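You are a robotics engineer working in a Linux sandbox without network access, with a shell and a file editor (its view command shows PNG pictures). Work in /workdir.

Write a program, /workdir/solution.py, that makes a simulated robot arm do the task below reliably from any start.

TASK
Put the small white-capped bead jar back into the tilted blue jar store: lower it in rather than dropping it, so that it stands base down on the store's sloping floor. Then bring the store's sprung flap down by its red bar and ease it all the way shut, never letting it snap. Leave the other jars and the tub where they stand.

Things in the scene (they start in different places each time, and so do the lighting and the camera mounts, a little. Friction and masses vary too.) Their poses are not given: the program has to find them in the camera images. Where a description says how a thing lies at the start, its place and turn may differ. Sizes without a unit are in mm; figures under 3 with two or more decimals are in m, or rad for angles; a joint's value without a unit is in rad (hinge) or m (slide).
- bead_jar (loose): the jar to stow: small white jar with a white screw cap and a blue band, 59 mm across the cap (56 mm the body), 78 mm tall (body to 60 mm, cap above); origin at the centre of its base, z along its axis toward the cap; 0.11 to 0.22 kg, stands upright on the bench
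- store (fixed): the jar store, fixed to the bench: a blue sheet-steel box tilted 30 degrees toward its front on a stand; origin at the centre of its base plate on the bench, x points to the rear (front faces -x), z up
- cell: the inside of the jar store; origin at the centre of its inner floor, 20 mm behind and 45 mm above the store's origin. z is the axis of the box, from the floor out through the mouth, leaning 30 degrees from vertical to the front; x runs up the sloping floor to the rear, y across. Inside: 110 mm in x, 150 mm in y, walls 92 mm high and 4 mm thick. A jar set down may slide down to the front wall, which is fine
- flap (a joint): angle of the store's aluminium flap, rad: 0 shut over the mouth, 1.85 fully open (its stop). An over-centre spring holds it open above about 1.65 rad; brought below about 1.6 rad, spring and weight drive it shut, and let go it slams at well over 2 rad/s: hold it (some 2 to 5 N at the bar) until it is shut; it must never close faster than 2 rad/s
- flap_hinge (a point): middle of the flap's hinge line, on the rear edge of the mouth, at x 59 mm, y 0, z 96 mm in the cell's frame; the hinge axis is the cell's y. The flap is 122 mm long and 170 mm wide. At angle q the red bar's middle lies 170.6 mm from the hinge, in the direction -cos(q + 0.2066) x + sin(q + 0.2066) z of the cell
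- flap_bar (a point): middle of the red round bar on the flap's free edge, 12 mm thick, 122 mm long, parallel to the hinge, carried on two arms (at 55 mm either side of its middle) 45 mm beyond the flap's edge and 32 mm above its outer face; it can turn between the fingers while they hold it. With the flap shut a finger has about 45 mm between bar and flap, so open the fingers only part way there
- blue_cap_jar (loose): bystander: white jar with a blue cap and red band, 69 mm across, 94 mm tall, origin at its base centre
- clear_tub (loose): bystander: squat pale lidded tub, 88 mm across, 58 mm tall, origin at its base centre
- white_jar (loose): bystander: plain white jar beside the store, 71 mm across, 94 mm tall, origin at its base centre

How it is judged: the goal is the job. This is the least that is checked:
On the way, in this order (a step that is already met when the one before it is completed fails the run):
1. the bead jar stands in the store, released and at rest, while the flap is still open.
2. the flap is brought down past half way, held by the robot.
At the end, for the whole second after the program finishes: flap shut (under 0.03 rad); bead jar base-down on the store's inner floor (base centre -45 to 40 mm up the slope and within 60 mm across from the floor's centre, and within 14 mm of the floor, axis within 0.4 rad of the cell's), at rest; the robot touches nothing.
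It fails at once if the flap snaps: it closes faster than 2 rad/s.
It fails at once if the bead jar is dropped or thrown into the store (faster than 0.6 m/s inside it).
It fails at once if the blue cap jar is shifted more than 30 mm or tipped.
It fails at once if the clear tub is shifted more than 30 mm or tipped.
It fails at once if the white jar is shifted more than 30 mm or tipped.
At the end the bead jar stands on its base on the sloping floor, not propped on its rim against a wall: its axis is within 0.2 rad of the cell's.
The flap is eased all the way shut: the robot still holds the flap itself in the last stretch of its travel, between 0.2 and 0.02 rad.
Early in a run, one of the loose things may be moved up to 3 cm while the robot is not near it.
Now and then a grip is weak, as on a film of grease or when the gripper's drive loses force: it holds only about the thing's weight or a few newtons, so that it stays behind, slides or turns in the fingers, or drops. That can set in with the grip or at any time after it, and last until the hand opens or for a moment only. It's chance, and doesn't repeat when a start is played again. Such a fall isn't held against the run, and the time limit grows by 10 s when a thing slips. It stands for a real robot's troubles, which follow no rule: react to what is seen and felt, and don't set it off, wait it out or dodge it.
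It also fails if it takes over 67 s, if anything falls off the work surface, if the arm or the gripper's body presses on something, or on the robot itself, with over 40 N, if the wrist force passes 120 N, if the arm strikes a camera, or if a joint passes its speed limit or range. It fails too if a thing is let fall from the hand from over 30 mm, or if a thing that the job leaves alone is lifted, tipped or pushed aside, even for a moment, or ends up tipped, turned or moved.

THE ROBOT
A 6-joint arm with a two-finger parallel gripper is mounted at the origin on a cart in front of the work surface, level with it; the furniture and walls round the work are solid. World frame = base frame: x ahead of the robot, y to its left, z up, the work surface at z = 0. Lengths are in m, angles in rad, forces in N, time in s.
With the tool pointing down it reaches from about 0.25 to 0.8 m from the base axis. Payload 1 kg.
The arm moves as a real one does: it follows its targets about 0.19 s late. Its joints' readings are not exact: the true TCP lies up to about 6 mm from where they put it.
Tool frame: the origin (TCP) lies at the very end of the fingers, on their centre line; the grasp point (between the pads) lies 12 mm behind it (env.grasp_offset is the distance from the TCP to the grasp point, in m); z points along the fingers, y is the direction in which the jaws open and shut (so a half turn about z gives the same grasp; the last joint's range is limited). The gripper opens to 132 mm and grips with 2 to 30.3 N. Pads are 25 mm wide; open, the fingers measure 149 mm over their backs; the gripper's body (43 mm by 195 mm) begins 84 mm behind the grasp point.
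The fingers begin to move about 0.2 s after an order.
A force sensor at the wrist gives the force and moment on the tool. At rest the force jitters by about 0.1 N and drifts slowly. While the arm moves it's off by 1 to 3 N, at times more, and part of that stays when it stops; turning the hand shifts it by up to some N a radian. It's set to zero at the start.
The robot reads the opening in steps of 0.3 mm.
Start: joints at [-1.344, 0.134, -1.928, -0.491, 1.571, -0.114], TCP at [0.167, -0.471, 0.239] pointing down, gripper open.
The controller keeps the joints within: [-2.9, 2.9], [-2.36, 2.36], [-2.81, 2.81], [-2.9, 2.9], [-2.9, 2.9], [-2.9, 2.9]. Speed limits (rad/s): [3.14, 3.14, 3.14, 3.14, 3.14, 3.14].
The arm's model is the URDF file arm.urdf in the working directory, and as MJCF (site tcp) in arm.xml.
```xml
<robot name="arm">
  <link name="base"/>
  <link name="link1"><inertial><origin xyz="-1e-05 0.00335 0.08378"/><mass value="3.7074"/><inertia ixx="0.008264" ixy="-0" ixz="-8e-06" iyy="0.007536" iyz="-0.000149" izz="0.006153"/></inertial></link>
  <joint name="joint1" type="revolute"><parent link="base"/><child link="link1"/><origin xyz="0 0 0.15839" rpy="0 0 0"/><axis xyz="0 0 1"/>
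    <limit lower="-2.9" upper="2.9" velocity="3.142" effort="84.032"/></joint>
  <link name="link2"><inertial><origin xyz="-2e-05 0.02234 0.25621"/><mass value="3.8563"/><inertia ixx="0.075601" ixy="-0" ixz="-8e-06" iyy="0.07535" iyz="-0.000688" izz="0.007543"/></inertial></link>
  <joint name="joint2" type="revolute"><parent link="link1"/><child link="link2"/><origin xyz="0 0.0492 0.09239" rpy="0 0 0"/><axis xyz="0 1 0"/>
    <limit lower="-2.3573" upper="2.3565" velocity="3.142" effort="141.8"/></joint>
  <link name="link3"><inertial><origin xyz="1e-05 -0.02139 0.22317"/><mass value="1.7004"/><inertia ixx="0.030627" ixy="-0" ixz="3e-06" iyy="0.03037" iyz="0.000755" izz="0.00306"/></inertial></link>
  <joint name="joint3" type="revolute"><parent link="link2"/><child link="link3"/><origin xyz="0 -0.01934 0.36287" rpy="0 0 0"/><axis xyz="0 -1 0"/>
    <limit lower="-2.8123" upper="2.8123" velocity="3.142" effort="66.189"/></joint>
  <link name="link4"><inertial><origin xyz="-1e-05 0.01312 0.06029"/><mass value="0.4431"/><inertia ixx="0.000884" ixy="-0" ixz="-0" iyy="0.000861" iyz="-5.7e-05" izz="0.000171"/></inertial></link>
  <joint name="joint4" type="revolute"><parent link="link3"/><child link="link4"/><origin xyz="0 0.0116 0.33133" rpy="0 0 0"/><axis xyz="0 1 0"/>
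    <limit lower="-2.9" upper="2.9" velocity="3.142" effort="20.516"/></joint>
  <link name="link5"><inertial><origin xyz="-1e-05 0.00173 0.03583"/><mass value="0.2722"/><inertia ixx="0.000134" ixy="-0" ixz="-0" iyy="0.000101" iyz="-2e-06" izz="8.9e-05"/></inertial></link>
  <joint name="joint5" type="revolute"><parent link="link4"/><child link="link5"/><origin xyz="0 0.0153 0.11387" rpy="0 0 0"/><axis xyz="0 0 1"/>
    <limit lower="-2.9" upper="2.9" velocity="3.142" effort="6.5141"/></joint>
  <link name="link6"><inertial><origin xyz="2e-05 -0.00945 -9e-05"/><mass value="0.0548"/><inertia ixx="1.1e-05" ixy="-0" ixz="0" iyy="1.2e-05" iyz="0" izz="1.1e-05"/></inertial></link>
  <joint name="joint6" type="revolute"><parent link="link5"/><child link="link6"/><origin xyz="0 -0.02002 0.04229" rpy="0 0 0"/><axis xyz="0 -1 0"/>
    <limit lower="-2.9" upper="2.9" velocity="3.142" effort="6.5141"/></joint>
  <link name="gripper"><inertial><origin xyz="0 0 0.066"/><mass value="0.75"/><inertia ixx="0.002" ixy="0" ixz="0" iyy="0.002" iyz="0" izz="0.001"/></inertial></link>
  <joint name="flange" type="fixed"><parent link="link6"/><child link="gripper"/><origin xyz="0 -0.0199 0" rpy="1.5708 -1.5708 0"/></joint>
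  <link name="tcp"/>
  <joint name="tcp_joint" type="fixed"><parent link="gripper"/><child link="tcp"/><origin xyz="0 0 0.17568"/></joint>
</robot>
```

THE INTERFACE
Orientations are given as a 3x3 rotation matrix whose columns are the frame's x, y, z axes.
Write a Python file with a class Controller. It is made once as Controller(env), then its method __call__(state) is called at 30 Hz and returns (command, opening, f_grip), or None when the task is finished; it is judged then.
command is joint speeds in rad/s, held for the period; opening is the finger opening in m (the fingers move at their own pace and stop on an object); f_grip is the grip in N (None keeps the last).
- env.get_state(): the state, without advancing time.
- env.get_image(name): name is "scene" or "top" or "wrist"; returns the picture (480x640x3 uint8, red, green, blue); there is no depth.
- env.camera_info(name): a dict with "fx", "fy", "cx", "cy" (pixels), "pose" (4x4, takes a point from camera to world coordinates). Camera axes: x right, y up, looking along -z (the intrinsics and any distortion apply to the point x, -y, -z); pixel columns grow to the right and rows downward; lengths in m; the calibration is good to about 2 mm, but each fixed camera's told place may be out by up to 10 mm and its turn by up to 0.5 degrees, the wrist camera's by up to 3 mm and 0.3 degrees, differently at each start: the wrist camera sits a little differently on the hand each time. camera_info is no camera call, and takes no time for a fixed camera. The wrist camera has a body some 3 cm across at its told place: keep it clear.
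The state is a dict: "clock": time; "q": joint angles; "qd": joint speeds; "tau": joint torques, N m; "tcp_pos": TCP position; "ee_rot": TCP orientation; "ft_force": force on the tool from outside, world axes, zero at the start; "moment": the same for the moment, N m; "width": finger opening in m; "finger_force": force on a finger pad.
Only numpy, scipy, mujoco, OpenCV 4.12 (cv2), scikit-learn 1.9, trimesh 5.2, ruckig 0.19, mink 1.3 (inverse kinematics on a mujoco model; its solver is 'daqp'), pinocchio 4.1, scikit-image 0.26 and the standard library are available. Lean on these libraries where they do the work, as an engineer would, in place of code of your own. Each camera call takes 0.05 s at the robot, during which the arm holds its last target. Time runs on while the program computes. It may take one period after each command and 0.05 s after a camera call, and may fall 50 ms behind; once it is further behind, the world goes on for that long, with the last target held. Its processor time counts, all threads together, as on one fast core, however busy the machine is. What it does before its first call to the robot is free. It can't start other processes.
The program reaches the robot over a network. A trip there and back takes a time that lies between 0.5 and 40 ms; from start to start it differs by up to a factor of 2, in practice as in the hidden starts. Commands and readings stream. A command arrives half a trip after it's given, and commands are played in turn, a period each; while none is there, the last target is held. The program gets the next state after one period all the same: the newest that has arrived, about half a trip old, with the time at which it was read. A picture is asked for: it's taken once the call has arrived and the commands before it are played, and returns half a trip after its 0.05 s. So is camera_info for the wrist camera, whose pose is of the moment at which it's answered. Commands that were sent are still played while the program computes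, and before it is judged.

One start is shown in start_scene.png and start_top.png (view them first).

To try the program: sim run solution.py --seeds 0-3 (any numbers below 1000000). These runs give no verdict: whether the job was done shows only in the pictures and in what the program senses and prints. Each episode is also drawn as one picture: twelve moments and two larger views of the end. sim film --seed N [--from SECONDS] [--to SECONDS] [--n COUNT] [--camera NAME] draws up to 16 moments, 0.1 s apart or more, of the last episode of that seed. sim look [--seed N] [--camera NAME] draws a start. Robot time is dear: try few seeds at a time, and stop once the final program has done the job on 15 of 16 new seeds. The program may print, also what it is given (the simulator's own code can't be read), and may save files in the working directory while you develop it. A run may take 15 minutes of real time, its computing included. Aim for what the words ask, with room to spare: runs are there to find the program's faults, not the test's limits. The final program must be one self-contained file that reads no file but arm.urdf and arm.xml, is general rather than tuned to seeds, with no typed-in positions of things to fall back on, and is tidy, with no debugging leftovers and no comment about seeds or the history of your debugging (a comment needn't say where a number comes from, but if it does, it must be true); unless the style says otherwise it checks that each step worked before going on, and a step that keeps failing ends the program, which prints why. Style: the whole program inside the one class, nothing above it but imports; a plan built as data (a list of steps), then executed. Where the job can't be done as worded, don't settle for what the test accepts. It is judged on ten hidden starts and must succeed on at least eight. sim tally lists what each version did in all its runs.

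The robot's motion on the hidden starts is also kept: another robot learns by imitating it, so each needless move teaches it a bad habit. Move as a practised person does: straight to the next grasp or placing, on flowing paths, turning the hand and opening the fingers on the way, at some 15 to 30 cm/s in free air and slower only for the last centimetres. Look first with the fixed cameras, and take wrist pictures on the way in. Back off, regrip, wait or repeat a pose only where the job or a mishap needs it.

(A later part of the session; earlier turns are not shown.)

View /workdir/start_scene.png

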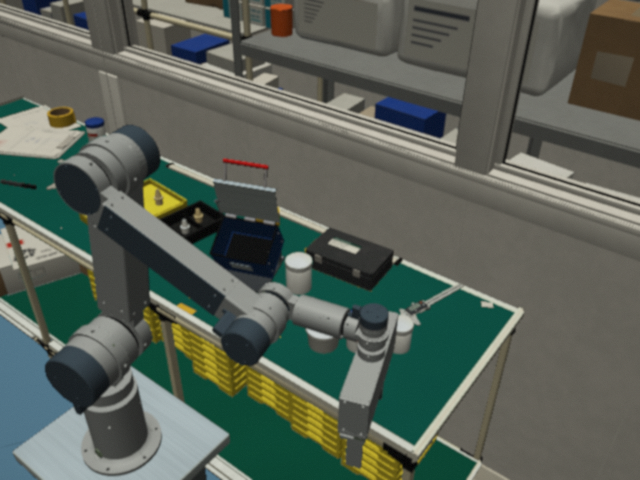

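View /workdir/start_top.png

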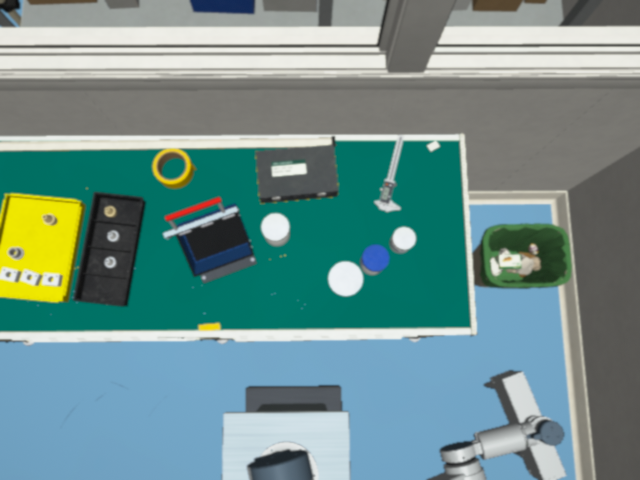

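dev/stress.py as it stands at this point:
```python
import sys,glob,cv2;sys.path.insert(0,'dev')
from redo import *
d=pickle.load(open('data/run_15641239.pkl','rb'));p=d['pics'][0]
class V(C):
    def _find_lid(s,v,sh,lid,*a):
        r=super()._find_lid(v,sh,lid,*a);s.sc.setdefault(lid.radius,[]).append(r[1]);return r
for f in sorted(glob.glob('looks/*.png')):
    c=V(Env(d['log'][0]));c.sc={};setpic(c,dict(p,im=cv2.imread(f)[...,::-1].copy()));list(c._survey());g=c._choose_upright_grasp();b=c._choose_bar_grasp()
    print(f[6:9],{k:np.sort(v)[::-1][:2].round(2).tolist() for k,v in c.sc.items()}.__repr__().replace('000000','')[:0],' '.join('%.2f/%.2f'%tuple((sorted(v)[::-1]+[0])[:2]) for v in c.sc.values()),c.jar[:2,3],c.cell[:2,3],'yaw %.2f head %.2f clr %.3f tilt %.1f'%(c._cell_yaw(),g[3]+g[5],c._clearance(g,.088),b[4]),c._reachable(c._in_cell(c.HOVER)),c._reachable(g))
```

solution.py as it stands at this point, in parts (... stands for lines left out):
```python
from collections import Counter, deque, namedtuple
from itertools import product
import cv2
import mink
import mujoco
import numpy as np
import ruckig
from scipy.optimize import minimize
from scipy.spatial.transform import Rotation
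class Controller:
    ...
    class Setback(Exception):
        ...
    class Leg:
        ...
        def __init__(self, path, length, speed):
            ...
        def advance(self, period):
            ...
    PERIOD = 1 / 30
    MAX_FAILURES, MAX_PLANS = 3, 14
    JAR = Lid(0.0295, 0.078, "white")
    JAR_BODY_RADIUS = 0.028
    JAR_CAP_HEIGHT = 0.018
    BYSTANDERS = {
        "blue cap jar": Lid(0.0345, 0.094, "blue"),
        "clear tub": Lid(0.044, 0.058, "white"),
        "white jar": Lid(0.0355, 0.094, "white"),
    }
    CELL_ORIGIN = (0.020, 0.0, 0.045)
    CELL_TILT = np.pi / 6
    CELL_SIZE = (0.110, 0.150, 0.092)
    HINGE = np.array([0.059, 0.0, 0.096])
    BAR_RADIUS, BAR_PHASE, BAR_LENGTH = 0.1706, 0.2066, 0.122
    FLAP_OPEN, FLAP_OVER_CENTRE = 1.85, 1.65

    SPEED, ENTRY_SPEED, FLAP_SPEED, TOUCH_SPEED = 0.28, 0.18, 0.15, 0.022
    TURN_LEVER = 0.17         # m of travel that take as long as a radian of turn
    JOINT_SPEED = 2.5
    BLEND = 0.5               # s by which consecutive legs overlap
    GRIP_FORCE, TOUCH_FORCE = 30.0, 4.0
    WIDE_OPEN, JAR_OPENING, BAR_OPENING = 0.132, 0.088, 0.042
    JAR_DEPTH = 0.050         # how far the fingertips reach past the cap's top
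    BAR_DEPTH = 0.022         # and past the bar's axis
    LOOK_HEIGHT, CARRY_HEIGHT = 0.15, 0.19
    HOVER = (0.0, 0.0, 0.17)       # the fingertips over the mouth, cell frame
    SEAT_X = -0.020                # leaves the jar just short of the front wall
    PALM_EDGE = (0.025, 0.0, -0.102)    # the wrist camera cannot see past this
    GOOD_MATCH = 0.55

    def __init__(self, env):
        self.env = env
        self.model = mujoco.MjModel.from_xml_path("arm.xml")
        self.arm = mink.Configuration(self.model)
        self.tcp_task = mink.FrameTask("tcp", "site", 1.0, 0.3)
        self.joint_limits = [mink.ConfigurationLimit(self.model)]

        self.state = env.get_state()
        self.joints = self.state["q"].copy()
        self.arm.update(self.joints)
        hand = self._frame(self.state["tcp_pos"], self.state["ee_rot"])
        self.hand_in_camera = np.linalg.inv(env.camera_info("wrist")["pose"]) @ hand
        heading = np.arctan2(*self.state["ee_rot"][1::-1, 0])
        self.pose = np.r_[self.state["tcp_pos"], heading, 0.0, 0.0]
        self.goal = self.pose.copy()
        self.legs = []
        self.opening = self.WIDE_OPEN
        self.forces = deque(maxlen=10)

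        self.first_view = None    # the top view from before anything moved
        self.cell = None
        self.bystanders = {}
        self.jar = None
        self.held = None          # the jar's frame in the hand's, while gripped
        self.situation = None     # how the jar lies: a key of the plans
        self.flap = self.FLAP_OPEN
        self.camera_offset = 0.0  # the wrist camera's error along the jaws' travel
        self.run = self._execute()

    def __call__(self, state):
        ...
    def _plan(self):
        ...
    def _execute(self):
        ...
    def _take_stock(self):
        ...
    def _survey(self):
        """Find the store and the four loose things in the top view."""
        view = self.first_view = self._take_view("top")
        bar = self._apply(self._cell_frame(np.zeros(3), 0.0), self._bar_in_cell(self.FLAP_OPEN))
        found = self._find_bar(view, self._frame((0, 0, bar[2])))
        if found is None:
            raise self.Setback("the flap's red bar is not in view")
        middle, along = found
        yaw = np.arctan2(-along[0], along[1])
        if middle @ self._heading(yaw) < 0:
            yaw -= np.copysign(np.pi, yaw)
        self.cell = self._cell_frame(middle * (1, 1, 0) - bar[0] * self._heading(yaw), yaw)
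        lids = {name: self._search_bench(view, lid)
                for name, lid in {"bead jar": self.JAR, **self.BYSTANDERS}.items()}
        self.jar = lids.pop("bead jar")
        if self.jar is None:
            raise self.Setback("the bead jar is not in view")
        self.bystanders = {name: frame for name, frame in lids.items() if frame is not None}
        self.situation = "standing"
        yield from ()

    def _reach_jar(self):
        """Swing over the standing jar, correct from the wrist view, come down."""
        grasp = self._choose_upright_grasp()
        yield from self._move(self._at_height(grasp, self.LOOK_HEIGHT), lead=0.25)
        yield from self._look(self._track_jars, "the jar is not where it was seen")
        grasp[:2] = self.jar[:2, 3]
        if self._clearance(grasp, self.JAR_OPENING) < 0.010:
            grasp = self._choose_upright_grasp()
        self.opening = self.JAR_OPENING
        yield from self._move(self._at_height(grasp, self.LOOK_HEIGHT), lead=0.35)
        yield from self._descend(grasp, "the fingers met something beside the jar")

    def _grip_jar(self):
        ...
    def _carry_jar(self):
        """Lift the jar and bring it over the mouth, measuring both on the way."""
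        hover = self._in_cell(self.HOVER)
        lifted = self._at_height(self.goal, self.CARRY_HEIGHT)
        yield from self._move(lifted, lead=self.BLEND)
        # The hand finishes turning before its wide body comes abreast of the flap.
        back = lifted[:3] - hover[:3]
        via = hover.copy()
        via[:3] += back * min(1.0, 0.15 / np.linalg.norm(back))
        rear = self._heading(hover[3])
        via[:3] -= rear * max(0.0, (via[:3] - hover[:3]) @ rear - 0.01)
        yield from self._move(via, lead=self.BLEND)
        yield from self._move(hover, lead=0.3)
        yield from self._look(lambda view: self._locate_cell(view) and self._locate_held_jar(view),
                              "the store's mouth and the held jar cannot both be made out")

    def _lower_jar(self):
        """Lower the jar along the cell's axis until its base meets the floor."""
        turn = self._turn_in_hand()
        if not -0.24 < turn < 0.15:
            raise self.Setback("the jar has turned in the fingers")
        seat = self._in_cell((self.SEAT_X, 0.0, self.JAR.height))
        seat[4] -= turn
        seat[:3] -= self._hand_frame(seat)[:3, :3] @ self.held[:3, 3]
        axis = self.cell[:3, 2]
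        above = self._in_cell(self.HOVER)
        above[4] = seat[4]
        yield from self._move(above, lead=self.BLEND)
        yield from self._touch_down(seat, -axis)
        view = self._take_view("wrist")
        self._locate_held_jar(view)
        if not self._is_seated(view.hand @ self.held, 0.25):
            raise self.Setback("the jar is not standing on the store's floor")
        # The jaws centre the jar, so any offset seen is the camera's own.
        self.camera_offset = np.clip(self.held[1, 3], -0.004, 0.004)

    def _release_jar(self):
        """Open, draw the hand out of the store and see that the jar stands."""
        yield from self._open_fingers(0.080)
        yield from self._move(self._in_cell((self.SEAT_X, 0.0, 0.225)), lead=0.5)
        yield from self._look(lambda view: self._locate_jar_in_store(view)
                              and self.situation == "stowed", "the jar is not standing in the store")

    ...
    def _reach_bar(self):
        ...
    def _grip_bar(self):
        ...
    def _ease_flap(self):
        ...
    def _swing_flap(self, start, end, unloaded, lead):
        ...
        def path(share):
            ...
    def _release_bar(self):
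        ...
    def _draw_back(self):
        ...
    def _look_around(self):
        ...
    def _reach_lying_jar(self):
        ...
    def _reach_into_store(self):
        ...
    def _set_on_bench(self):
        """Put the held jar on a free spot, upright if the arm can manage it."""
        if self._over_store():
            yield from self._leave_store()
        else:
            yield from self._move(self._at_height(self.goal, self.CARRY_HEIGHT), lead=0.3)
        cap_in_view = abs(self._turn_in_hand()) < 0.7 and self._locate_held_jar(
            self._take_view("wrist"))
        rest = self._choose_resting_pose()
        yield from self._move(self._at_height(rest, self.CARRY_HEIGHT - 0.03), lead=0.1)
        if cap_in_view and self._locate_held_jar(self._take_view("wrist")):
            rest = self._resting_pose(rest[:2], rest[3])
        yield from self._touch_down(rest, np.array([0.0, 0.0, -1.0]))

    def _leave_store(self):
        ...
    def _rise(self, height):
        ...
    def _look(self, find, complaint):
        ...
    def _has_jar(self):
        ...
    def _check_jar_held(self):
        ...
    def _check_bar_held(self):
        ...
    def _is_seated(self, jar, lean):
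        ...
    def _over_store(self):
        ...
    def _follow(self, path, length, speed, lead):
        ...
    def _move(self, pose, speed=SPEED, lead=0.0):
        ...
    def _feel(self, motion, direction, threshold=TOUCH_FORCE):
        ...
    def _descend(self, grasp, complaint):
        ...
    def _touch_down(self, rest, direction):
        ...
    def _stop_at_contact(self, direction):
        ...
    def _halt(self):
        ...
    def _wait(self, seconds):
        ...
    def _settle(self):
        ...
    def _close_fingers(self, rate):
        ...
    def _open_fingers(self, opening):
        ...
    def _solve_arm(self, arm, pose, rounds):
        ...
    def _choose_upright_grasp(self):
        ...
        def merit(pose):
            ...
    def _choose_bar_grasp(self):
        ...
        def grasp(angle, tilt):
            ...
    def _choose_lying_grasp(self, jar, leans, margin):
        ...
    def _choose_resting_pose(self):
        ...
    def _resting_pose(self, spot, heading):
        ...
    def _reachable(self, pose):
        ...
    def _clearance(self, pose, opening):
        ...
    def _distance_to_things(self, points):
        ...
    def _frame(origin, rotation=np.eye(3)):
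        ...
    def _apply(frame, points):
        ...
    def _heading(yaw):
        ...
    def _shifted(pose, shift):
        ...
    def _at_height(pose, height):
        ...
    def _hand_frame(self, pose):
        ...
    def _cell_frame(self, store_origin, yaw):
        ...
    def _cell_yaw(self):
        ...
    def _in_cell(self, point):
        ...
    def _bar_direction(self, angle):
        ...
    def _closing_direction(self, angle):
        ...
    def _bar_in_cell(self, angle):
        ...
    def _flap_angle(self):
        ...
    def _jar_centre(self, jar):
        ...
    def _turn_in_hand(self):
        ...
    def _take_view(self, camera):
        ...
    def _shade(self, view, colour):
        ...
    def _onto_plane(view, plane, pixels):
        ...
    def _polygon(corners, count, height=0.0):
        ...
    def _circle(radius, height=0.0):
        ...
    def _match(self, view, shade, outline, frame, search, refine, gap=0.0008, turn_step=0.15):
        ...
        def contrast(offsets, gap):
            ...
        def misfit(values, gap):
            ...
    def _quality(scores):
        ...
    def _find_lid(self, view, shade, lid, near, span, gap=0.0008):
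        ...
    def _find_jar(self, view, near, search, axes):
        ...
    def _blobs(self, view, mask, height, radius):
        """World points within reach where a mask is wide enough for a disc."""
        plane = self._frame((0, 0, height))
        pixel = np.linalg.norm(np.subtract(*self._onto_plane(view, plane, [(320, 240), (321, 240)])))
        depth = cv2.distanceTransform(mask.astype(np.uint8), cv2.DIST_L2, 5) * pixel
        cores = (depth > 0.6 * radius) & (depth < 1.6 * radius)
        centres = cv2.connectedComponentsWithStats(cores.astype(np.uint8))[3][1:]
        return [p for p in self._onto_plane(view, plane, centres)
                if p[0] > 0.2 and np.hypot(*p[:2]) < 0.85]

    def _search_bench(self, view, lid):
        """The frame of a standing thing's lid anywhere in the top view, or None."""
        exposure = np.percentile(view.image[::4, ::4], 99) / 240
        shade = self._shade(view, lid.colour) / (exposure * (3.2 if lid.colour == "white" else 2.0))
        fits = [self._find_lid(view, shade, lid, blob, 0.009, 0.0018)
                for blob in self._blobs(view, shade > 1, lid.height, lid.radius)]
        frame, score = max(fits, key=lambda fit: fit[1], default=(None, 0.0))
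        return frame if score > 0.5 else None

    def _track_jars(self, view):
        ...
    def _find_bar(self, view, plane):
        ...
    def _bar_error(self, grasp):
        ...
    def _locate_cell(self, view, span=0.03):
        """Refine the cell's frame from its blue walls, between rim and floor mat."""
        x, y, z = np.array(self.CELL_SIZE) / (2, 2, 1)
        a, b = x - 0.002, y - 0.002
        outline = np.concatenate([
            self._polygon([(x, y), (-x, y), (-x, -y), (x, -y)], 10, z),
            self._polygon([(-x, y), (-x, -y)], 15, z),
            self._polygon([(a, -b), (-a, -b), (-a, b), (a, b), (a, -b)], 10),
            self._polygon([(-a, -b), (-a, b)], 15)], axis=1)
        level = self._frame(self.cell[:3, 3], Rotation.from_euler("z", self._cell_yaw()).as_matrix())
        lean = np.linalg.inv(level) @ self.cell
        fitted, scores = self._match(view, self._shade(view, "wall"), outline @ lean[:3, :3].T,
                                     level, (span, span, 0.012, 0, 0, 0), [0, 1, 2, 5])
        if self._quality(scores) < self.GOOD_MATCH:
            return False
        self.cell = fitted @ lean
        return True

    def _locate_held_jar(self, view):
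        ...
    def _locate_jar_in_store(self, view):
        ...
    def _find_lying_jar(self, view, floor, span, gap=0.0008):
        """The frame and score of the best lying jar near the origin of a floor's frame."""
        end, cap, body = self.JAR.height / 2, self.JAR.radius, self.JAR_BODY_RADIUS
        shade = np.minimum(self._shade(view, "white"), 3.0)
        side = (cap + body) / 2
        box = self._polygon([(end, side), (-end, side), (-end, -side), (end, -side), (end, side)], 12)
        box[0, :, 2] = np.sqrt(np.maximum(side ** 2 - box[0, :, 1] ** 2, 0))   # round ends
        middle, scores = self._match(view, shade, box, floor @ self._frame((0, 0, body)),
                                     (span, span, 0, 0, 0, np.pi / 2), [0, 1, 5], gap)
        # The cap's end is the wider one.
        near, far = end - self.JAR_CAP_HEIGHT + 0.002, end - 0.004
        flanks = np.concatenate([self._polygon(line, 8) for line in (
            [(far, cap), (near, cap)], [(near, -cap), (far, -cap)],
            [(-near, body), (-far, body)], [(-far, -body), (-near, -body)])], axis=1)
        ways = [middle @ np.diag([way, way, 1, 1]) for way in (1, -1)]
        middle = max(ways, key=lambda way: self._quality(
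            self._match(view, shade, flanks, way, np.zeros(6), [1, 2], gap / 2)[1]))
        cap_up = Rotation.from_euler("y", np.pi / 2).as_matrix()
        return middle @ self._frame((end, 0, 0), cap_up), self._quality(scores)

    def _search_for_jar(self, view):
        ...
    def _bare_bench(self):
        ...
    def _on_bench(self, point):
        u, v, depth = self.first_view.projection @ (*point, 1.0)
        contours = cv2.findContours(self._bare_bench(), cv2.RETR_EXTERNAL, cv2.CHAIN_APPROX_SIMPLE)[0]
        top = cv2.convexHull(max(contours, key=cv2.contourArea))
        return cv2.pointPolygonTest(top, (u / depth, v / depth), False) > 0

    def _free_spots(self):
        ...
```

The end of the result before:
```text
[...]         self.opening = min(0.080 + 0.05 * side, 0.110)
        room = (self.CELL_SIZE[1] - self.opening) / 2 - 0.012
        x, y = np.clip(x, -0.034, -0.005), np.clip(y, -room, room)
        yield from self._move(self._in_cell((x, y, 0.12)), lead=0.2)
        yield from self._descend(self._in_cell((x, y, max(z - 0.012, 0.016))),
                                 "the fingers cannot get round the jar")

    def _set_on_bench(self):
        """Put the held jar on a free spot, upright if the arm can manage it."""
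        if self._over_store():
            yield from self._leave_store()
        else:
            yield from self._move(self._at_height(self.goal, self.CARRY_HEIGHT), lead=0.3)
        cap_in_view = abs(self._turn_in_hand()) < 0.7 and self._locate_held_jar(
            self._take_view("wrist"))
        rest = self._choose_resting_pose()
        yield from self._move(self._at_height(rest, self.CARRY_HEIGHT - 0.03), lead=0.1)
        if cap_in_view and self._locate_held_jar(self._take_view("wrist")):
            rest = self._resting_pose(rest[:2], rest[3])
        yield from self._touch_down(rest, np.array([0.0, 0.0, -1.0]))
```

```bash
cd /workdir; python - <<'E'
s=open('solution.py').read()
def rep(a,b,n=1):
    global s
    assert s.count(a)>=1,a
    s=s.replace(a,b)
rep('''        lids = {name: self._search_bench(view, lid)
                for name, lid in {"bead jar": self.JAR, **self.BYSTANDERS}.items()}
        self.jar = lids.pop("bead jar")
        if self.jar is None:
            raise self.Setback("the bead jar is not in view")
        self.bystanders = {name: frame for name, frame in lids.items() if frame is not None}
''','''        self.jar = self._search_bench(view, self.JAR, [])
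        if self.jar is None:
            raise self.Setback("the bead jar is not in view")
        for name, lid in self.BYSTANDERS.items():
            frame = self._search_bench(view, lid, [self.jar, *self.bystanders.values()])
            if frame is not None:
                self.bystanders[name] = frame
''')
rep('''    def _search_bench(self, view, lid):
        """The frame of a standing thing's lid anywhere in the top view, or None."""''','''    def _search_bench(self, view, lid, taken):
        """The frame of a standing thing's lid in the top view, not one of those taken, or None."""''')
rep('''                for blob in self._blobs(view, shade > 1, lid.height, lid.radius)]
''','''                for blob in self._blobs(view, shade > 1, lid.height, lid.radius)
                if all(np.linalg.norm(blob[:2] - other[:2, 3]) > lid.radius for other in taken)]
''')
rep("return frame if score > 0.5 else None","return frame if score > 0.45 else None")
rep("min(1.0, 0.15 / np.linalg.norm(back))","min(1.0, 0.19 / np.linalg.norm(back))")
rep("@ rear - 0.01)","@ rear)")
rep("-0.24 < turn < 0.15","-0.24 < turn < 0.12")
rep('''        yield from self._look(lambda view: self._locate_jar_in_store(view)
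                              and self.situation == "stowed", "the jar is not standing in the store")''','''        yield from self._look(
            lambda view: self._locate_jar_in_store(view) and self.situation == "stowed",
            "the jar is not standing in the store")''')
rep('''        yield from self._look(lambda view: self._locate_cell(view) and self._locate_held_jar(view),
                              "the store's''','''        yield from self._look(
            lambda view: self._locate_cell(view) and self._locate_held_jar(view),
            "the store's''')
rep('''        cap_in_view = abs(self._turn_in_hand()) < 0.7 and self._locate_held_jar(
            self._take_view("wrist"))''','''        cap_in_view = (abs(self._turn_in_hand()) < 0.7
                       and self._locate_held_jar(self._take_view("wrist")))''')
rep('''        pixel = np.linalg.norm(np.subtract(*self._onto_plane(view, plane, [(320, 240), (321, 240)])))
''','''        left, right = self._onto_plane(view, plane, [(320, 240), (321, 240)])
        pixel = np.linalg.norm(right - left)
''')
rep('''        level = self._frame(self.cell[:3, 3], Rotation.from_euler("z", self._cell_yaw()).as_matrix())
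''','''        yaw = Rotation.from_euler("z", self._cell_yaw()).as_matrix()
        level = self._frame(self.cell[:3, 3], yaw)
''')
rep('''        box = self._polygon([(end, side), (-end, side), (-end, -side), (end, -side), (end, side)], 12)
''','''        box = self._polygon(np.array([(1, 1), (-1, 1), (-1, -1), (1, -1), (1, 1)]) * (end, side), 12)
'''.replace("box = self._polygon(np.array([(1, 1), (-1, 1), (-1, -1), (1, -1), (1, 1)]) * (end, side), 12)","corners = np.array([(1, 1), (-1, 1), (-1, -1), (1, -1), (1, 1)]) * (end, side)\n        box = self._polygon(corners, 12)"))
rep('''        contours = cv2.findContours(self._bare_bench(), cv2.RETR_EXTERNAL, cv2.CHAIN_APPROX_SIMPLE)[0]
''','''        contours, _ = cv2.findContours(self._bare_bench(), cv2.RETR_EXTERNAL, cv2.CHAIN_APPROX_NONE)
''')
i=s.index("    SPEED, ENTRY_SPEED");j=s.index("    def __init__(self, env):")
s=s[:i]+'''    SPEED, ENTRY_SPEED, FLAP_SPEED, TOUCH_SPEED = 0.28, 0.18, 0.15, 0.022
    JOINT_SPEED = 2.5
    TURN_LEVER = 0.17                 # m of travel that take as long as a radian of turn
    BLEND = 0.5                       # s by which consecutive legs overlap
    GRIP_FORCE, TOUCH_FORCE = 30.0, 4.0
    WIDE_OPEN, JAR_OPENING, BAR_OPENING = 0.132, 0.088, 0.042
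    JAR_DEPTH = 0.050                 # how far the fingertips reach past the cap's top
    BAR_DEPTH = 0.022                 # and past the bar's axis
    LOOK_HEIGHT, CARRY_HEIGHT = 0.15, 0.19
    HOVER = (0.0, 0.0, 0.17)          # the fingertips over the mouth, in the cell's frame
    SEAT_X = -0.020                   # leaves the jar just short of the front wall
    PALM_EDGE = (0.025, 0.0, -0.102)  # in the tool's frame; the wrist camera cannot see past it
    GOOD_MATCH = 0.55

'''+s[j:]
open('solution.py','w').write(s)
E
awk 'length>100{print FILENAME": "FNR": "length}' solution.py; wc -l solution.py; OMP_NUM_THREADS=1 python dev/stress.py | cut -c1-50 | head -8; sed -n '420,$p' solution.py
```

```text
999 solution.py
200  0.76/0.36 0.89/0.00 0.73/0.53 0.68/0.00 [ 0.3
201  0.74/0.38 0.88/0.00 0.78/0.49 0.71/0.00 [ 0.3
202  0.71/0.36 0.88/0.00 0.75/0.53 0.68/0.00 [ 0.5
203  0.67/0.36 0.89/0.00 0.75/0.55 0.64/0.00 [ 0.5
204  0.69/0.36 0.87/0.00 0.72/0.54 0.67/0.00 [ 0.5
205  0.63/0.35 0.84/0.00 0.69/0.53 0.59/0.06 [ 0.4
206  0.70/0.35 0.86/0.00 0.74/0.46 0.66/0.00 [ 0.4
207  0.73/0.37 0.88/0.00 0.76/0.51 0.69/0.00 [ 0.4
        if cap_in_view and self._locate_held_jar(self._take_view("wrist")):
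            rest = self._resting_pose(rest[:2], rest[3])
        yield from self._touch_down(rest, np.array([0.0, 0.0, -1.0]))

    def _leave_store(self):
        x, y, z = self._apply(np.linalg.inv(self.cell), self.goal[:3])
        if z < self.HOVER[2] - 0.03:
            yield from self._move(self._in_cell((x, y, self.HOVER[2])), lead=0.2)
        yield from self._move(self._in_cell(self.HOVER), lead=0.2)

    def _rise(self, height):
        """Go straight up to height, levelling the hand once it is clear."""
        raised = self._at_height(self.goal, max(height, self.goal[2]))
        yield from self._move(raised, lead=0.3)
        raised[4] = 0.0
        yield from self._move(raised)

    # ---------------------------------------------------------------- checks

    def _look(self, find, complaint):
        """Run find on a wrist view taken in passing; failing that, on one taken at rest."""
        if not find(self._take_view("wrist")):
            yield from self._settle()
            if not find(self._take_view("wrist")):
                raise self.Setback(complaint)

    def _has_jar(self):
        return self.held is not None and self.state["width"] > 0.048

    def _check_jar_held(self):
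        if not self._has_jar():
            self.held = None
            raise self.Setback("the jar is not in the fingers")

    def _check_bar_held(self):
        if self.state["width"] < 0.005:
            raise self.Setback("the bar has slipped out of the fingers")

    def _is_seated(self, jar, lean):
        base = self._apply(np.linalg.inv(self.cell) @ jar, (0, 0, -self.JAR.height))
        upright = jar[:3, 2] @ self.cell[:3, 2] > np.cos(lean)
        return upright and abs(base[0]) < 0.04 and abs(base[1]) < 0.055 and abs(base[2]) < 0.012

    def _over_store(self):
        x, y, _ = self._apply(np.linalg.inv(self.cell), self.goal[:3])
        return abs(x) < 0.07 and abs(y) < 0.11

    # ---------------------------------------------------------------- motion

    def _follow(self, path, length, speed, lead):
        """Start a leg and return once it has only lead seconds left."""
        leg = self.Leg(path, length, speed)
        self.legs.append(leg)
        self.goal = self.goal + path(1.0) - path(0.0)
        while leg.left > lead:
            yield

    def _move(self, pose, speed=SPEED, lead=0.0):
        change = pose - self.goal
        turn = np.hypot(change[3] + change[5], change[4])
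        length = max(np.linalg.norm(change[:3]), self.TURN_LEVER * turn, 1e-4)
        yield from self._follow(lambda share: share * change, length, speed, lead)

    def _feel(self, motion, direction, threshold=TOUCH_FORCE):
        """Run a motion; stop and return True if something resists it."""
        for _ in motion:
            yield
            earlier = np.median(list(self.forces)[:5], axis=0)
            if (earlier - self.forces[-1]) @ direction > threshold:
                self._stop_at_contact(direction)
                return True
        return False

    def _descend(self, grasp, complaint):
        """Move the open fingers in to a grasp."""
        way = grasp[:3] - self.goal[:3]
        motion = self._move(grasp, self.ENTRY_SPEED, lead=0.07)
        if (yield from self._feel(motion, way / np.linalg.norm(way), 2 * self.TOUCH_FORCE)):
            raise self.Setback(complaint)

    def _touch_down(self, rest, direction):
        """Lower the held jar toward rest, the last centimetre slowly, until it is borne."""
        near = self._move(self._shifted(rest, -0.010 * direction), self.ENTRY_SPEED, lead=0.2)
        if not (yield from self._feel(near, direction, 2 * self.TOUCH_FORCE)):
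            beyond = self._shifted(rest, 0.014 * direction)
            yield from self._feel(self._move(beyond, self.TOUCH_SPEED), direction)

    def _stop_at_contact(self, direction):
        """Stop just short of where the arm is now, so as not to press."""
        self._halt()
        self.pose[:3] = self.goal[:3] = self.state["tcp_pos"] - 0.001 * direction

    def _halt(self):
        """Drop all legs; on the way down, also drop the target's lead over the arm."""
        self.legs = []
        if self.pose[2] < self.state["tcp_pos"][2]:
            self.pose[:3] = self.state["tcp_pos"]
        self.goal = self.pose.copy()

    def _wait(self, seconds):
        for _ in range(round(seconds / self.PERIOD)):
            yield

    def _settle(self):
        while self.legs:
            yield
        yield from self._wait(0.25)

    def _close_fingers(self, rate):
        """Close at rate (m/s) until the pads press."""
        for _ in self._wait(self.opening / rate + 0.8):
            self.opening = max(self.opening - rate * self.PERIOD, 0.0)
            yield
            if self.state["finger_force"] > 0.6 * self.GRIP_FORCE:
                self.opening = 0.0
                return
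        raise self.Setback("the fingers do not grip")

    def _open_fingers(self, opening):
        """Open to at least opening, and wait until the pads are off what they held."""
        self.held = None
        width = self.state["width"]
        self.opening = np.clip(width + 0.01, opening, self.WIDE_OPEN)
        for _ in self._wait(1.0):
            yield
            if self.state["width"] > min(width + 0.004, self.opening - 0.002):
                return
        raise self.Setback("the fingers do not open")

    def _solve_arm(self, arm, pose, rounds):
        self.tcp_task.set_target(mink.SE3.from_matrix(self._hand_frame(pose)))
        for _ in range(rounds):
            change = mink.solve_ik(arm, [self.tcp_task], 1.0, "daqp", damping=1e-4,
                                   limits=self.joint_limits)
            arm.integrate_inplace(change, 1.0)

    # ------------------------------------------------------ choice of poses

    def _choose_upright_grasp(self):
        """Turn the jaws clear of the neighbours, with the least turning overall."""
        yaw = self._cell_yaw()
        now = self.goal[3] + self.goal[5]
        bearing = np.arctan2(self.jar[1, 3], self.jar[0, 3])
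        tip = self.jar[:3, 3] - (0, 0, self.JAR_DEPTH)

        def merit(pose):
            heading = yaw + pose[5]
            turning = abs(heading - now) + 1.1 * abs(heading - yaw)
            return min(self._clearance(pose, self.JAR_OPENING), 0.028) - 0.002 * turning

        return max((np.r_[tip, yaw, 0.0, heading - yaw]
                    for heading in bearing + np.linspace(-1.9, 1.9, 39)), key=merit)

    def _choose_bar_grasp(self):
        """Lean the hand as far as the arm allows, so that a pad bears the flap's pull."""
        yaw = self._cell_yaw()
        spin = -np.copysign(np.pi / 2, yaw - np.arctan2(self.cell[1, 3], self.cell[0, 3]))

        def grasp(angle, tilt):
            pose = np.r_[self._apply(self.cell, self._bar_in_cell(angle)), yaw, tilt, spin]
            return self._shifted(pose, self.BAR_DEPTH * self._hand_frame(pose)[:3, 2])

        tilt = next((t for t in (0.8, 0.7, 0.6, 0.5) if self._reachable(grasp(0.0, t))), 0.4)
        return grasp(self.flap, tilt)

    def _choose_lying_grasp(self, jar, leans, margin):
        """The first grasp that fits with the hand leaning in from the cap's side, or None."""
        toward_base = np.arctan2(-jar[1, 2], -jar[0, 2])
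        bearing = np.arctan2(jar[1, 3], jar[0, 3])
        offsets = (toward_base - bearing + np.array([np.pi, 0.0])) % (2 * np.pi) - np.pi
        ways = sorted(zip(offsets, (1, -1)), key=lambda way: abs(way[0]))
        for lean, (offset, sign) in product(leans, ways):
            pose = np.r_[self._jar_centre(jar), bearing + offset, sign * lean, 0.0]
            pose = self._shifted(pose, 0.014 * self._hand_frame(pose)[:3, 2])
            if self._clearance(pose, self.JAR_OPENING) > margin and self._reachable(pose):
                return pose
        return None

    def _choose_resting_pose(self):
        """The nearest free spot and heading from which the jar can be taken on further."""
        now = self.goal[3] + self.goal[5]
        options = sorted(product(self._free_spots(), np.linspace(-2.4, 2.4, 13)),
                         key=lambda option: np.linalg.norm(option[0] - self.goal[:2])
                         + 0.05 * abs(option[1] - now))
        for spot, heading in options:
            pose = self._resting_pose(spot, heading)
            if self._clearance(pose, self.WIDE_OPEN) > 0.015 and self._reachable(pose):
                jar = self._hand_frame(pose) @ self.held
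                if jar[2, 2] > 0.9 or self._choose_lying_grasp(jar, (0.8,), 0.03) is not None:
                    return pose
        raise self.Setback("there is no room to set the jar down")

    def _resting_pose(self, spot, heading):
        """The pose that rests the held jar on the bench, upright or else lying."""
        turn = self._turn_in_hand()
        standable = abs(turn) < 1.2 and abs(self.held[1, 2]) < 0.5
        pose = np.r_[spot, 0.0, heading, np.clip(-turn, -0.9, 0.9) if standable else 0.0, 0.0]
        jar = self._hand_frame(pose) @ self.held
        rise = jar[2, 2]
        lowest = (jar[2, 3] - self.JAR.height * max(rise, 0.0)
                  - self.JAR_BODY_RADIUS * np.sqrt(max(1 - rise ** 2, 0.0)))
        return self._at_height(pose, max(-lowest, 0.012))

    def _reachable(self, pose):
        """Whether the arm gets there with its joints, and its elbow and wrist, in the clear."""
        bearing = np.arctan2(pose[1], pose[0])
        seed = np.r_[bearing, 0.6, -1.9, -1.0, np.pi / 2, bearing - pose[3] - pose[5]]
        arm = mink.Configuration(self.model, np.clip(seed, -2.3, 2.3))
        self._solve_arm(arm, pose, 8)
        if np.linalg.norm(self.tcp_task.compute_error(arm)) > 0.002:
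            return False
        q = arm.q
        wrist = np.linspace(arm.data.body("link4").xpos, arm.data.body("link6").xpos, 4)
        return (-2.62 < q[2] < -0.4 and q[3] > -2.42 and 0.4 < q[4] < 2.75 and abs(q[5]) < 2.7
                and wrist[:, 2].min() > 0.065 and self._distance_to_things(wrist) > 0.05)

    def _clearance(self, pose, opening):
        """The least distance from the fingers, hand and camera to anything standing."""
        out = opening / 2
        fingers = product((-0.0125, 0.0125), (-out - 0.009, -out, out, out + 0.009), (0.0, -0.05))
        body = product((-0.022, 0.022), np.linspace(-0.098, 0.098, 7), (-0.095,))
        points = np.array([*fingers, *body, (0.082, 0.012, -0.14)])
        return self._distance_to_things(self._apply(self._hand_frame(pose), points))

    def _distance_to_things(self, points):
        """Treat the bystanders, the store and its open flap as upright cylinders."""
        cylinders = [(*frame[:2, 3], *self.BYSTANDERS[name][:2])
                     for name, frame in self.bystanders.items()]
        for side in (-0.045, 0.045):
            cylinders.append((*self._apply(self.cell, (0, side, 0.046))[:2], 0.085, 0.16))
            cylinders.append((*self._apply(self.cell, self.HINGE + (0, side, 0))[:2], 0.045, 0.335))
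        x, y, radius, height = np.array(cylinders).T[:, :, None]
        across = np.hypot(points[:, 0] - x, points[:, 1] - y) - radius
        return np.maximum(across, points[:, 2] - height).min()

    # -------------------------------------------------------------- geometry

    @staticmethod
    def _frame(origin, rotation=np.eye(3)):
        frame = np.eye(4)
        frame[:3, :3], frame[:3, 3] = rotation, origin
        return frame

    @staticmethod
    def _apply(frame, points):
        return np.asarray(points) @ frame[:3, :3].T + frame[:3, 3]

    @staticmethod
    def _heading(yaw):
        return np.array([np.cos(yaw), np.sin(yaw), 0.0])

    @staticmethod
    def _shifted(pose, shift):
        return pose + np.r_[shift, 0.0, 0.0, 0.0]

    @staticmethod
    def _at_height(pose, height):
        return np.r_[pose[:2], height, pose[3:]]

    def _hand_frame(self, pose):
        turned = Rotation.from_euler("ZYZ", pose[3:] * (1, -1, 1)).as_matrix()
        return self._frame(pose[:3], turned * (1, -1, -1))

    def _cell_frame(self, store_origin, yaw):
        store = self._frame(store_origin, Rotation.from_euler("z", yaw).as_matrix())
        lean = Rotation.from_euler("y", -self.CELL_TILT).as_matrix()
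        return store @ self._frame(self.CELL_ORIGIN, lean)

    def _cell_yaw(self):
        return np.arctan2(-self.cell[0, 1], self.cell[1, 1])

    def _in_cell(self, point):
        """The hand pose at a point of the cell's frame, fingers along its axis."""
        return np.r_[self._apply(self.cell, point), self._cell_yaw(), self.CELL_TILT, 0.0]

    def _bar_direction(self, angle):
        return np.array([-np.cos(angle + self.BAR_PHASE), 0.0, np.sin(angle + self.BAR_PHASE)])

    def _closing_direction(self, angle):
        return self.cell[:3, :3] @ self._bar_direction(angle - np.pi / 2)

    def _bar_in_cell(self, angle):
        return self.HINGE + self.BAR_RADIUS * self._bar_direction(angle)

    def _flap_angle(self):
        """The flap's angle while the hand holds its bar."""
        bar = self.state["tcp_pos"] - self.BAR_DEPTH * self.state["ee_rot"][:, 2]
        x, _, z = self._apply(np.linalg.inv(self.cell), bar) - self.HINGE
        return np.arctan2(z, -x) - self.BAR_PHASE

    def _jar_centre(self, jar):
        return self._apply(jar, (0, 0, -self.JAR.height / 2))

    def _turn_in_hand(self):
        """By how much the held jar's axis tilts further than the fingers do."""
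        return np.arctan2(-self.held[0, 2], -self.held[2, 2])

    # ---------------------------------------------------------------- vision

    def _take_view(self, camera):
        info = self.env.camera_info(camera)
        image = self.env.get_image(camera)
        lens = np.array([[info["fx"], 0, -info["cx"]], [0, -info["fy"], -info["cy"]], [0, 0, -1]])
        hand = info["pose"] @ self.hand_in_camera if camera == "wrist" else None
        return self.View(image, lens @ np.linalg.inv(info["pose"])[:3], hand)

    def _shade(self, view, colour):
        """How strongly each pixel shows a colour, or NaN where the hand is in the way.

        A clear edge is a step of 1 or more.
        """
        image = view.image.astype(np.float32)
        if view.hand is not None:
            _, row, depth = view.projection @ view.hand @ (*self.PALM_EDGE, 1.0)
            image[int(row / depth):] = np.nan
        red, green, blue = cv2.split(image)
        if colour == "white":
            return np.minimum(red, blue) / 50
        if colour == "blue":
            return (blue - green) / 30
        if colour == "red":
            return (red - np.maximum(green, blue)) / (0.45 * red + 10)
        if colour == "bench":
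            return (np.minimum(green, blue) - red) / (0.35 * green + 10)
        # The store's blue walls against its black rim and mat; pale things are left out.
        other = (red > 0.75 * blue) & (red > 75)
        shade = np.clip((blue - green) / 15, 0, 2)
        shade[cv2.dilate(other.astype(np.uint8), np.ones((3, 3), np.uint8)) > 0] = np.nan
        return shade

    @staticmethod
    def _onto_plane(view, plane, pixels):
        """The world points in the xy plane of a frame that pixels show."""
        homography = (view.projection @ plane)[:, [0, 1, 3]]
        x, y, scale = np.linalg.solve(homography, np.c_[pixels, np.ones(len(pixels))].T)
        return np.c_[x / scale, y / scale] @ plane[:3, :2].T + plane[:3, 3]

    @staticmethod
    def _polygon(corners, count, height=0.0):
        """Points along a chain of corners, and the normals to their left."""
        points, normals = [], []
        for start, end in zip(np.array(corners[:-1]), np.array(corners[1:])):
            dx, dy = (end - start) / np.linalg.norm(end - start)
            points += [(*p, height) for p in np.linspace(start, end, count + 2)[1:-1]]
            normals += [(-dy, dx, 0.0)] * count
        return np.array([points, normals])

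    @staticmethod
    def _circle(radius, height=0.0):
        """Points round a circle, and the normals toward its centre."""
        angles = np.linspace(0, 2 * np.pi, 47, endpoint=False)
        outward = np.c_[np.cos(angles), np.sin(angles), 0 * angles]
        return np.array([radius * outward + (0, 0, height), -outward])

    def _match(self, view, shade, outline, frame, search, refine, gap=0.0008, turn_step=0.15):
        """Fit an outline, whose inside has the stronger shade, to a picture.

        Starting from frame, shifts and turns (x, y, z, rx, ry, rz) are tried on a
        grid out to the spans in search; then the axes listed in refine are
        polished. Returns the fitted frame and a score for each point of the
        outline, near 1 where it lies on a clear edge and NaN where it is hidden.
        """
        points, inward = outline
        camera = view.projection @ frame

        def contrast(offsets, gap):
            turns = Rotation.from_rotvec(offsets[:, 3:]).as_matrix()
            probes = np.r_[points + gap * inward, points - gap * inward].T
            seen = (camera[:, :3] @ turns) @ probes
            seen += (offsets[:, :3] @ camera[:, :3].T + camera[:, 3])[:, :, None]
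            u, v = (seen[:, :2] / seen[:, 2:]).astype(np.float32).transpose(1, 0, 2)
            inside, outside = np.hsplit(
                cv2.remap(shade, u, v, cv2.INTER_LINEAR, borderValue=np.nan), 2)
            return inside - outside

        def misfit(values, gap):
            best[refine] = values * steps[refine]
            return -np.nansum(np.tanh(contrast(best[None], gap) / 2)) / len(points)

        steps = np.array([0.003, 0.003, 0.006, turn_step, turn_step, turn_step])
        counts = np.round(np.array(search) / steps)
        grid = np.stack(np.meshgrid(*(np.arange(-n, n + 1) for n in counts)), -1)
        grid = grid.reshape(-1, 6) * steps
        scores = [np.nansum(np.tanh(contrast(part, 0.003)), axis=1)
                  for part in np.array_split(grid, 1 + len(grid) // 1000)]
        best = grid[np.concatenate(scores).argmax()]
        for width, size in ((0.002, 0.8), (gap, 0.4)):
            start = best[refine] / steps[refine]
            simplex = np.vstack([start, start + size * np.eye(len(start))])
            fit = minimize(misfit, start, args=(width,), method="Nelder-Mead",
                           options=dict(initial_simplex=simplex, xatol=0.02, maxfev=200))
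            best[refine] = fit.x * steps[refine]
        fitted = frame @ self._frame(best[:3], Rotation.from_rotvec(best[3:]).as_matrix())
        return fitted, np.tanh(contrast(best[None], 2 * gap))[0]

    @staticmethod
    def _quality(scores):
        """The mean score of the points in view, lowered if over a third are hidden."""
        return np.nansum(scores) / max(np.isfinite(scores).sum(), len(scores) * 2 / 3)

    def _find_lid(self, view, shade, lid, near, span, gap=0.0008):
        """The frame and score of the best level lid of a kind near a point."""
        frame, scores = self._match(view, shade, self._circle(lid.radius),
                                    self._frame((*near[:2], lid.height)),
                                    (span, span, 0, 0, 0, 0), [0, 1], gap)
        return frame, self._quality(scores)

    def _find_jar(self, view, near, search, axes):
        """The frame of the bead jar with its cap toward the wrist camera, or None.

        The cap's top gives the place; the rim of the base, far from it, the lean.
        """
        shade, cap = self._shade(view, "white"), self._circle(self.JAR.radius)
        brightest = np.maximum(shade - 0.68 * np.nanpercentile(shade[::8, ::8], 99), 0)
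        rough, _ = self._match(view, brightest, cap, near, search, [0, 1, 2])
        base = self._circle(self.JAR_BODY_RADIUS, -self.JAR.height)
        search = [0.003, 0, 0, *(0.66 * (axis in axes) for axis in (3, 4)), 0]
        jar, scores = self._match(view, shade, np.concatenate([cap, base], axis=1),
                                  self._frame(rough[:3, 3], near[:3, :3]), search, axes,
                                  turn_step=0.06)
        return jar if self._quality(np.split(scores, 2)[0]) > 0.75 else None

    def _blobs(self, view, mask, height, radius):
        """World points within reach where a mask is wide enough for a disc."""
        plane = self._frame((0, 0, height))
        left, right = self._onto_plane(view, plane, [(320, 240), (321, 240)])
        pixel = np.linalg.norm(right - left)
        depth = cv2.distanceTransform(mask.astype(np.uint8), cv2.DIST_L2, 5) * pixel
        cores = (depth > 0.6 * radius) & (depth < 1.6 * radius)
        centres = cv2.connectedComponentsWithStats(cores.astype(np.uint8))[3][1:]
        return [p for p in self._onto_plane(view, plane, centres)
                if p[0] > 0.2 and np.hypot(*p[:2]) < 0.85]

    def _search_bench(self, view, lid, taken):
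        """The frame of a standing thing's lid in the top view, not one of those taken, or None."""
        exposure = np.percentile(view.image[::4, ::4], 99) / 240
        shade = self._shade(view, lid.colour) / (exposure * (3.2 if lid.colour == "white" else 2.0))
        fits = [self._find_lid(view, shade, lid, blob, 0.009, 0.0018)
                for blob in self._blobs(view, shade > 1, lid.height, lid.radius)
                if all(np.linalg.norm(blob[:2] - other[:2, 3]) > lid.radius for other in taken)]
        frame, score = max(fits, key=lambda fit: fit[1], default=(None, 0.0))
        return frame if score > 0.45 else None

    def _track_jars(self, view):
        """Update the standing jar and its near neighbours from a wrist view."""
        shades = {colour: self._shade(view, colour) for colour in ("white", "blue")}
        jar, score = self._find_lid(view, shades["white"], self.JAR, self.jar[:3, 3], 0.054)
        if score < self.GOOD_MATCH:
            return False
        self.jar, self.situation = jar, "standing"
        for name, frame in self.bystanders.items():
            if np.linalg.norm(frame[:2, 3] - jar[:2, 3]) < 0.13:
                lid = self.BYSTANDERS[name]
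                frame, score = self._find_lid(view, shades[lid.colour], lid, frame[:3, 3], 0.045)
                if score > self.GOOD_MATCH:
                    self.bystanders[name] = frame
        return True

    def _find_bar(self, view, plane):
        """The middle and direction of the red bar, taken to lie in a plane, or None."""
        mask = (self._shade(view, "red") > 1).astype(np.uint8)
        for contour in cv2.findContours(mask, cv2.RETR_EXTERNAL, cv2.CHAIN_APPROX_NONE)[0]:
            if len(contour) < 40:
                continue
            points = self._onto_plane(view, plane, contour[:, 0])
            middle = points.mean(0)
            axes = np.linalg.svd(points - middle, full_matrices=False)[2]
            length, width, _ = np.ptp(points @ axes.T, axis=0)
            if 0.7 < length / self.BAR_LENGTH < 1.25 and width < 0.025:
                return middle, axes[0]
        return None

    def _bar_error(self, grasp):
        """How far the wrist camera sees the bar from where a grasp expects it, or None."""
        plane = self._hand_frame(grasp) @ self._frame((0, 0, -self.BAR_DEPTH))
        found = self._find_bar(self._take_view("wrist"), plane)
        if found is None or abs((found[0] - plane[:3, 3]) @ plane[:3, 1]) > 0.02:
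            return None
        return found[0] - plane[:3, 3]

    def _locate_cell(self, view, span=0.03):
        """Refine the cell's frame from its blue walls, between rim and floor mat."""
        x, y, z = np.array(self.CELL_SIZE) / (2, 2, 1)
        a, b = x - 0.002, y - 0.002
        outline = np.concatenate([
            self._polygon([(x, y), (-x, y), (-x, -y), (x, -y)], 10, z),
            self._polygon([(-x, y), (-x, -y)], 15, z),
            self._polygon([(a, -b), (-a, -b), (-a, b), (a, b), (a, -b)], 10),
            self._polygon([(-a, -b), (-a, b)], 15)], axis=1)
        yaw = Rotation.from_euler("z", self._cell_yaw()).as_matrix()
        level = self._frame(self.cell[:3, 3], yaw)
        lean = np.linalg.inv(level) @ self.cell
        fitted, scores = self._match(view, self._shade(view, "wall"), outline @ lean[:3, :3].T,
                                     level, (span, span, 0.012, 0, 0, 0), [0, 1, 2, 5])
        if self._quality(scores) < self.GOOD_MATCH:
            return False
        self.cell = fitted @ lean
        return True

    def _locate_held_jar(self, view):
        """Measure how the jar sits in the hand; False if its cap is not seen."""
        for depth, search in ((self.JAR_DEPTH - 0.006, (0.012, 0.003, 0.012, 0, 0, 0)),
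                              (0.033, (0.024, 0.003, 0.03, 0, 0.6, 0))):
            near = view.hand @ self._frame((0, 0, -depth), np.diag([1, -1, -1]))
            jar = self._find_jar(view, near, search, [0, 1, 2, 4])
            if jar is not None:
                self.held = np.linalg.inv(view.hand) @ jar
                return True
        return False

    def _locate_jar_in_store(self, view):
        """See how the jar lies in the store; False if it is not there."""
        self._locate_cell(view, 0.015)
        for cap, search in (((-0.024, 0, self.JAR.height), (0.015, 0.015, 0, 0, 0, 0)),
                            ((-0.009, 0, 0.072), (0.024, 0.048, 0.012, 0.6, 0.6, 0))):
            jar = self._find_jar(view, self.cell @ self._frame(cap), search, [0, 1, 2, 3, 4])
            if jar is not None:
                self.jar = jar
                self.situation = "stowed" if self._is_seated(jar, 0.17) else "askew in the store"
                return True
        jar, score = self._find_lying_jar(view, self.cell @ self._frame((-0.01, 0, 0)), 0.045)
        if score > 0.45:
            self.jar, self.situation = jar, "askew in the store"
        return score > 0.45

    def _find_lying_jar(self, view, floor, span, gap=0.0008):
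        """The frame and score of the best lying jar near the origin of a floor's frame."""
        end, cap, body = self.JAR.height / 2, self.JAR.radius, self.JAR_BODY_RADIUS
        shade = np.minimum(self._shade(view, "white"), 3.0)
        side = (cap + body) / 2
        corners = np.array([(1, 1), (-1, 1), (-1, -1), (1, -1), (1, 1)]) * (end, side)
        box = self._polygon(corners, 12)
        box[0, :, 2] = np.sqrt(np.maximum(side ** 2 - box[0, :, 1] ** 2, 0))   # round ends
        middle, scores = self._match(view, shade, box, floor @ self._frame((0, 0, body)),
                                     (span, span, 0, 0, 0, np.pi / 2), [0, 1, 5], gap)
        # The cap's end is the wider one.
        near, far = end - self.JAR_CAP_HEIGHT + 0.002, end - 0.004
        flanks = np.concatenate([self._polygon(line, 8) for line in (
            [(far, cap), (near, cap)], [(near, -cap), (far, -cap)],
            [(-near, body), (-far, body)], [(-far, -body), (-near, -body)])], axis=1)
        ways = [middle @ np.diag([way, way, 1, 1]) for way in (1, -1)]
        middle = max(ways, key=lambda way: self._quality(
            self._match(view, shade, flanks, way, np.zeros(6), [1, 2], gap / 2)[1]))
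        cap_up = Rotation.from_euler("y", np.pi / 2).as_matrix()
        return middle @ self._frame((end, 0, 0), cap_up), self._quality(scores)

    def _search_for_jar(self, view):
        """Look for the jar, standing or lying, on all of the bench that is in view."""
        gap = 0.0018 if view.hand is None else 0.0008
        shade, radius = self._shade(view, "white"), self.JAR_BODY_RADIUS
        places = [blob * (1, 1, 0) for blob in self._blobs(view, shade > 2.2, 2 * radius, radius)]
        places = [p for p in places if self._on_bench(p) and self._distance_to_things(p[None]) > 0]
        fits = [(*self._find_lid(view, shade, self.JAR, p, 0.03, gap), "standing") for p in places]
        fits = [fit for fit in fits if fit[1] > 0.88 and self._distance_to_things(
            fit[0][None, :3, 3] * (1, 1, 0)) > 0.01]
        fits = fits or [(*self._find_lying_jar(view, self._frame(p), 0.021, gap), "lying")
                        for p in places]
        jar, score, situation = max(fits, key=lambda fit: fit[1], default=(None, 0.0, None))
        if score > 0.6:
            self.jar, self.situation = jar, situation
        return score > 0.6

    def _bare_bench(self):
        """A mask of the bench's bare top in the first view."""
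        return cv2.medianBlur((self._shade(self.first_view, "bench") > 1).astype(np.uint8), 7)

    def _on_bench(self, point):
        u, v, depth = self.first_view.projection @ (*point, 1.0)
        contours, _ = cv2.findContours(self._bare_bench(), cv2.RETR_EXTERNAL, cv2.CHAIN_APPROX_NONE)
        top = cv2.convexHull(max(contours, key=cv2.contourArea))
        return cv2.pointPolygonTest(top, (u / depth, v / depth), False) > 0

    def _free_spots(self):
        """Points of the bare bench, in easy reach, with the most room around them."""
        room = cv2.distanceTransform(self._bare_bench(), cv2.DIST_L2, 5)[::8, ::8]
        rows, columns = np.nonzero(room)
        points = self._onto_plane(self.first_view, np.eye(4), 8 * np.c_[columns, rows])[:, :2]
        reach = np.linalg.norm(points, axis=1)
        room = room[rows, columns] * ((reach > 0.40) & (reach < 0.64) & (points[:, 0] > 0))
        return points[room > 0.7 * room.max()]
```

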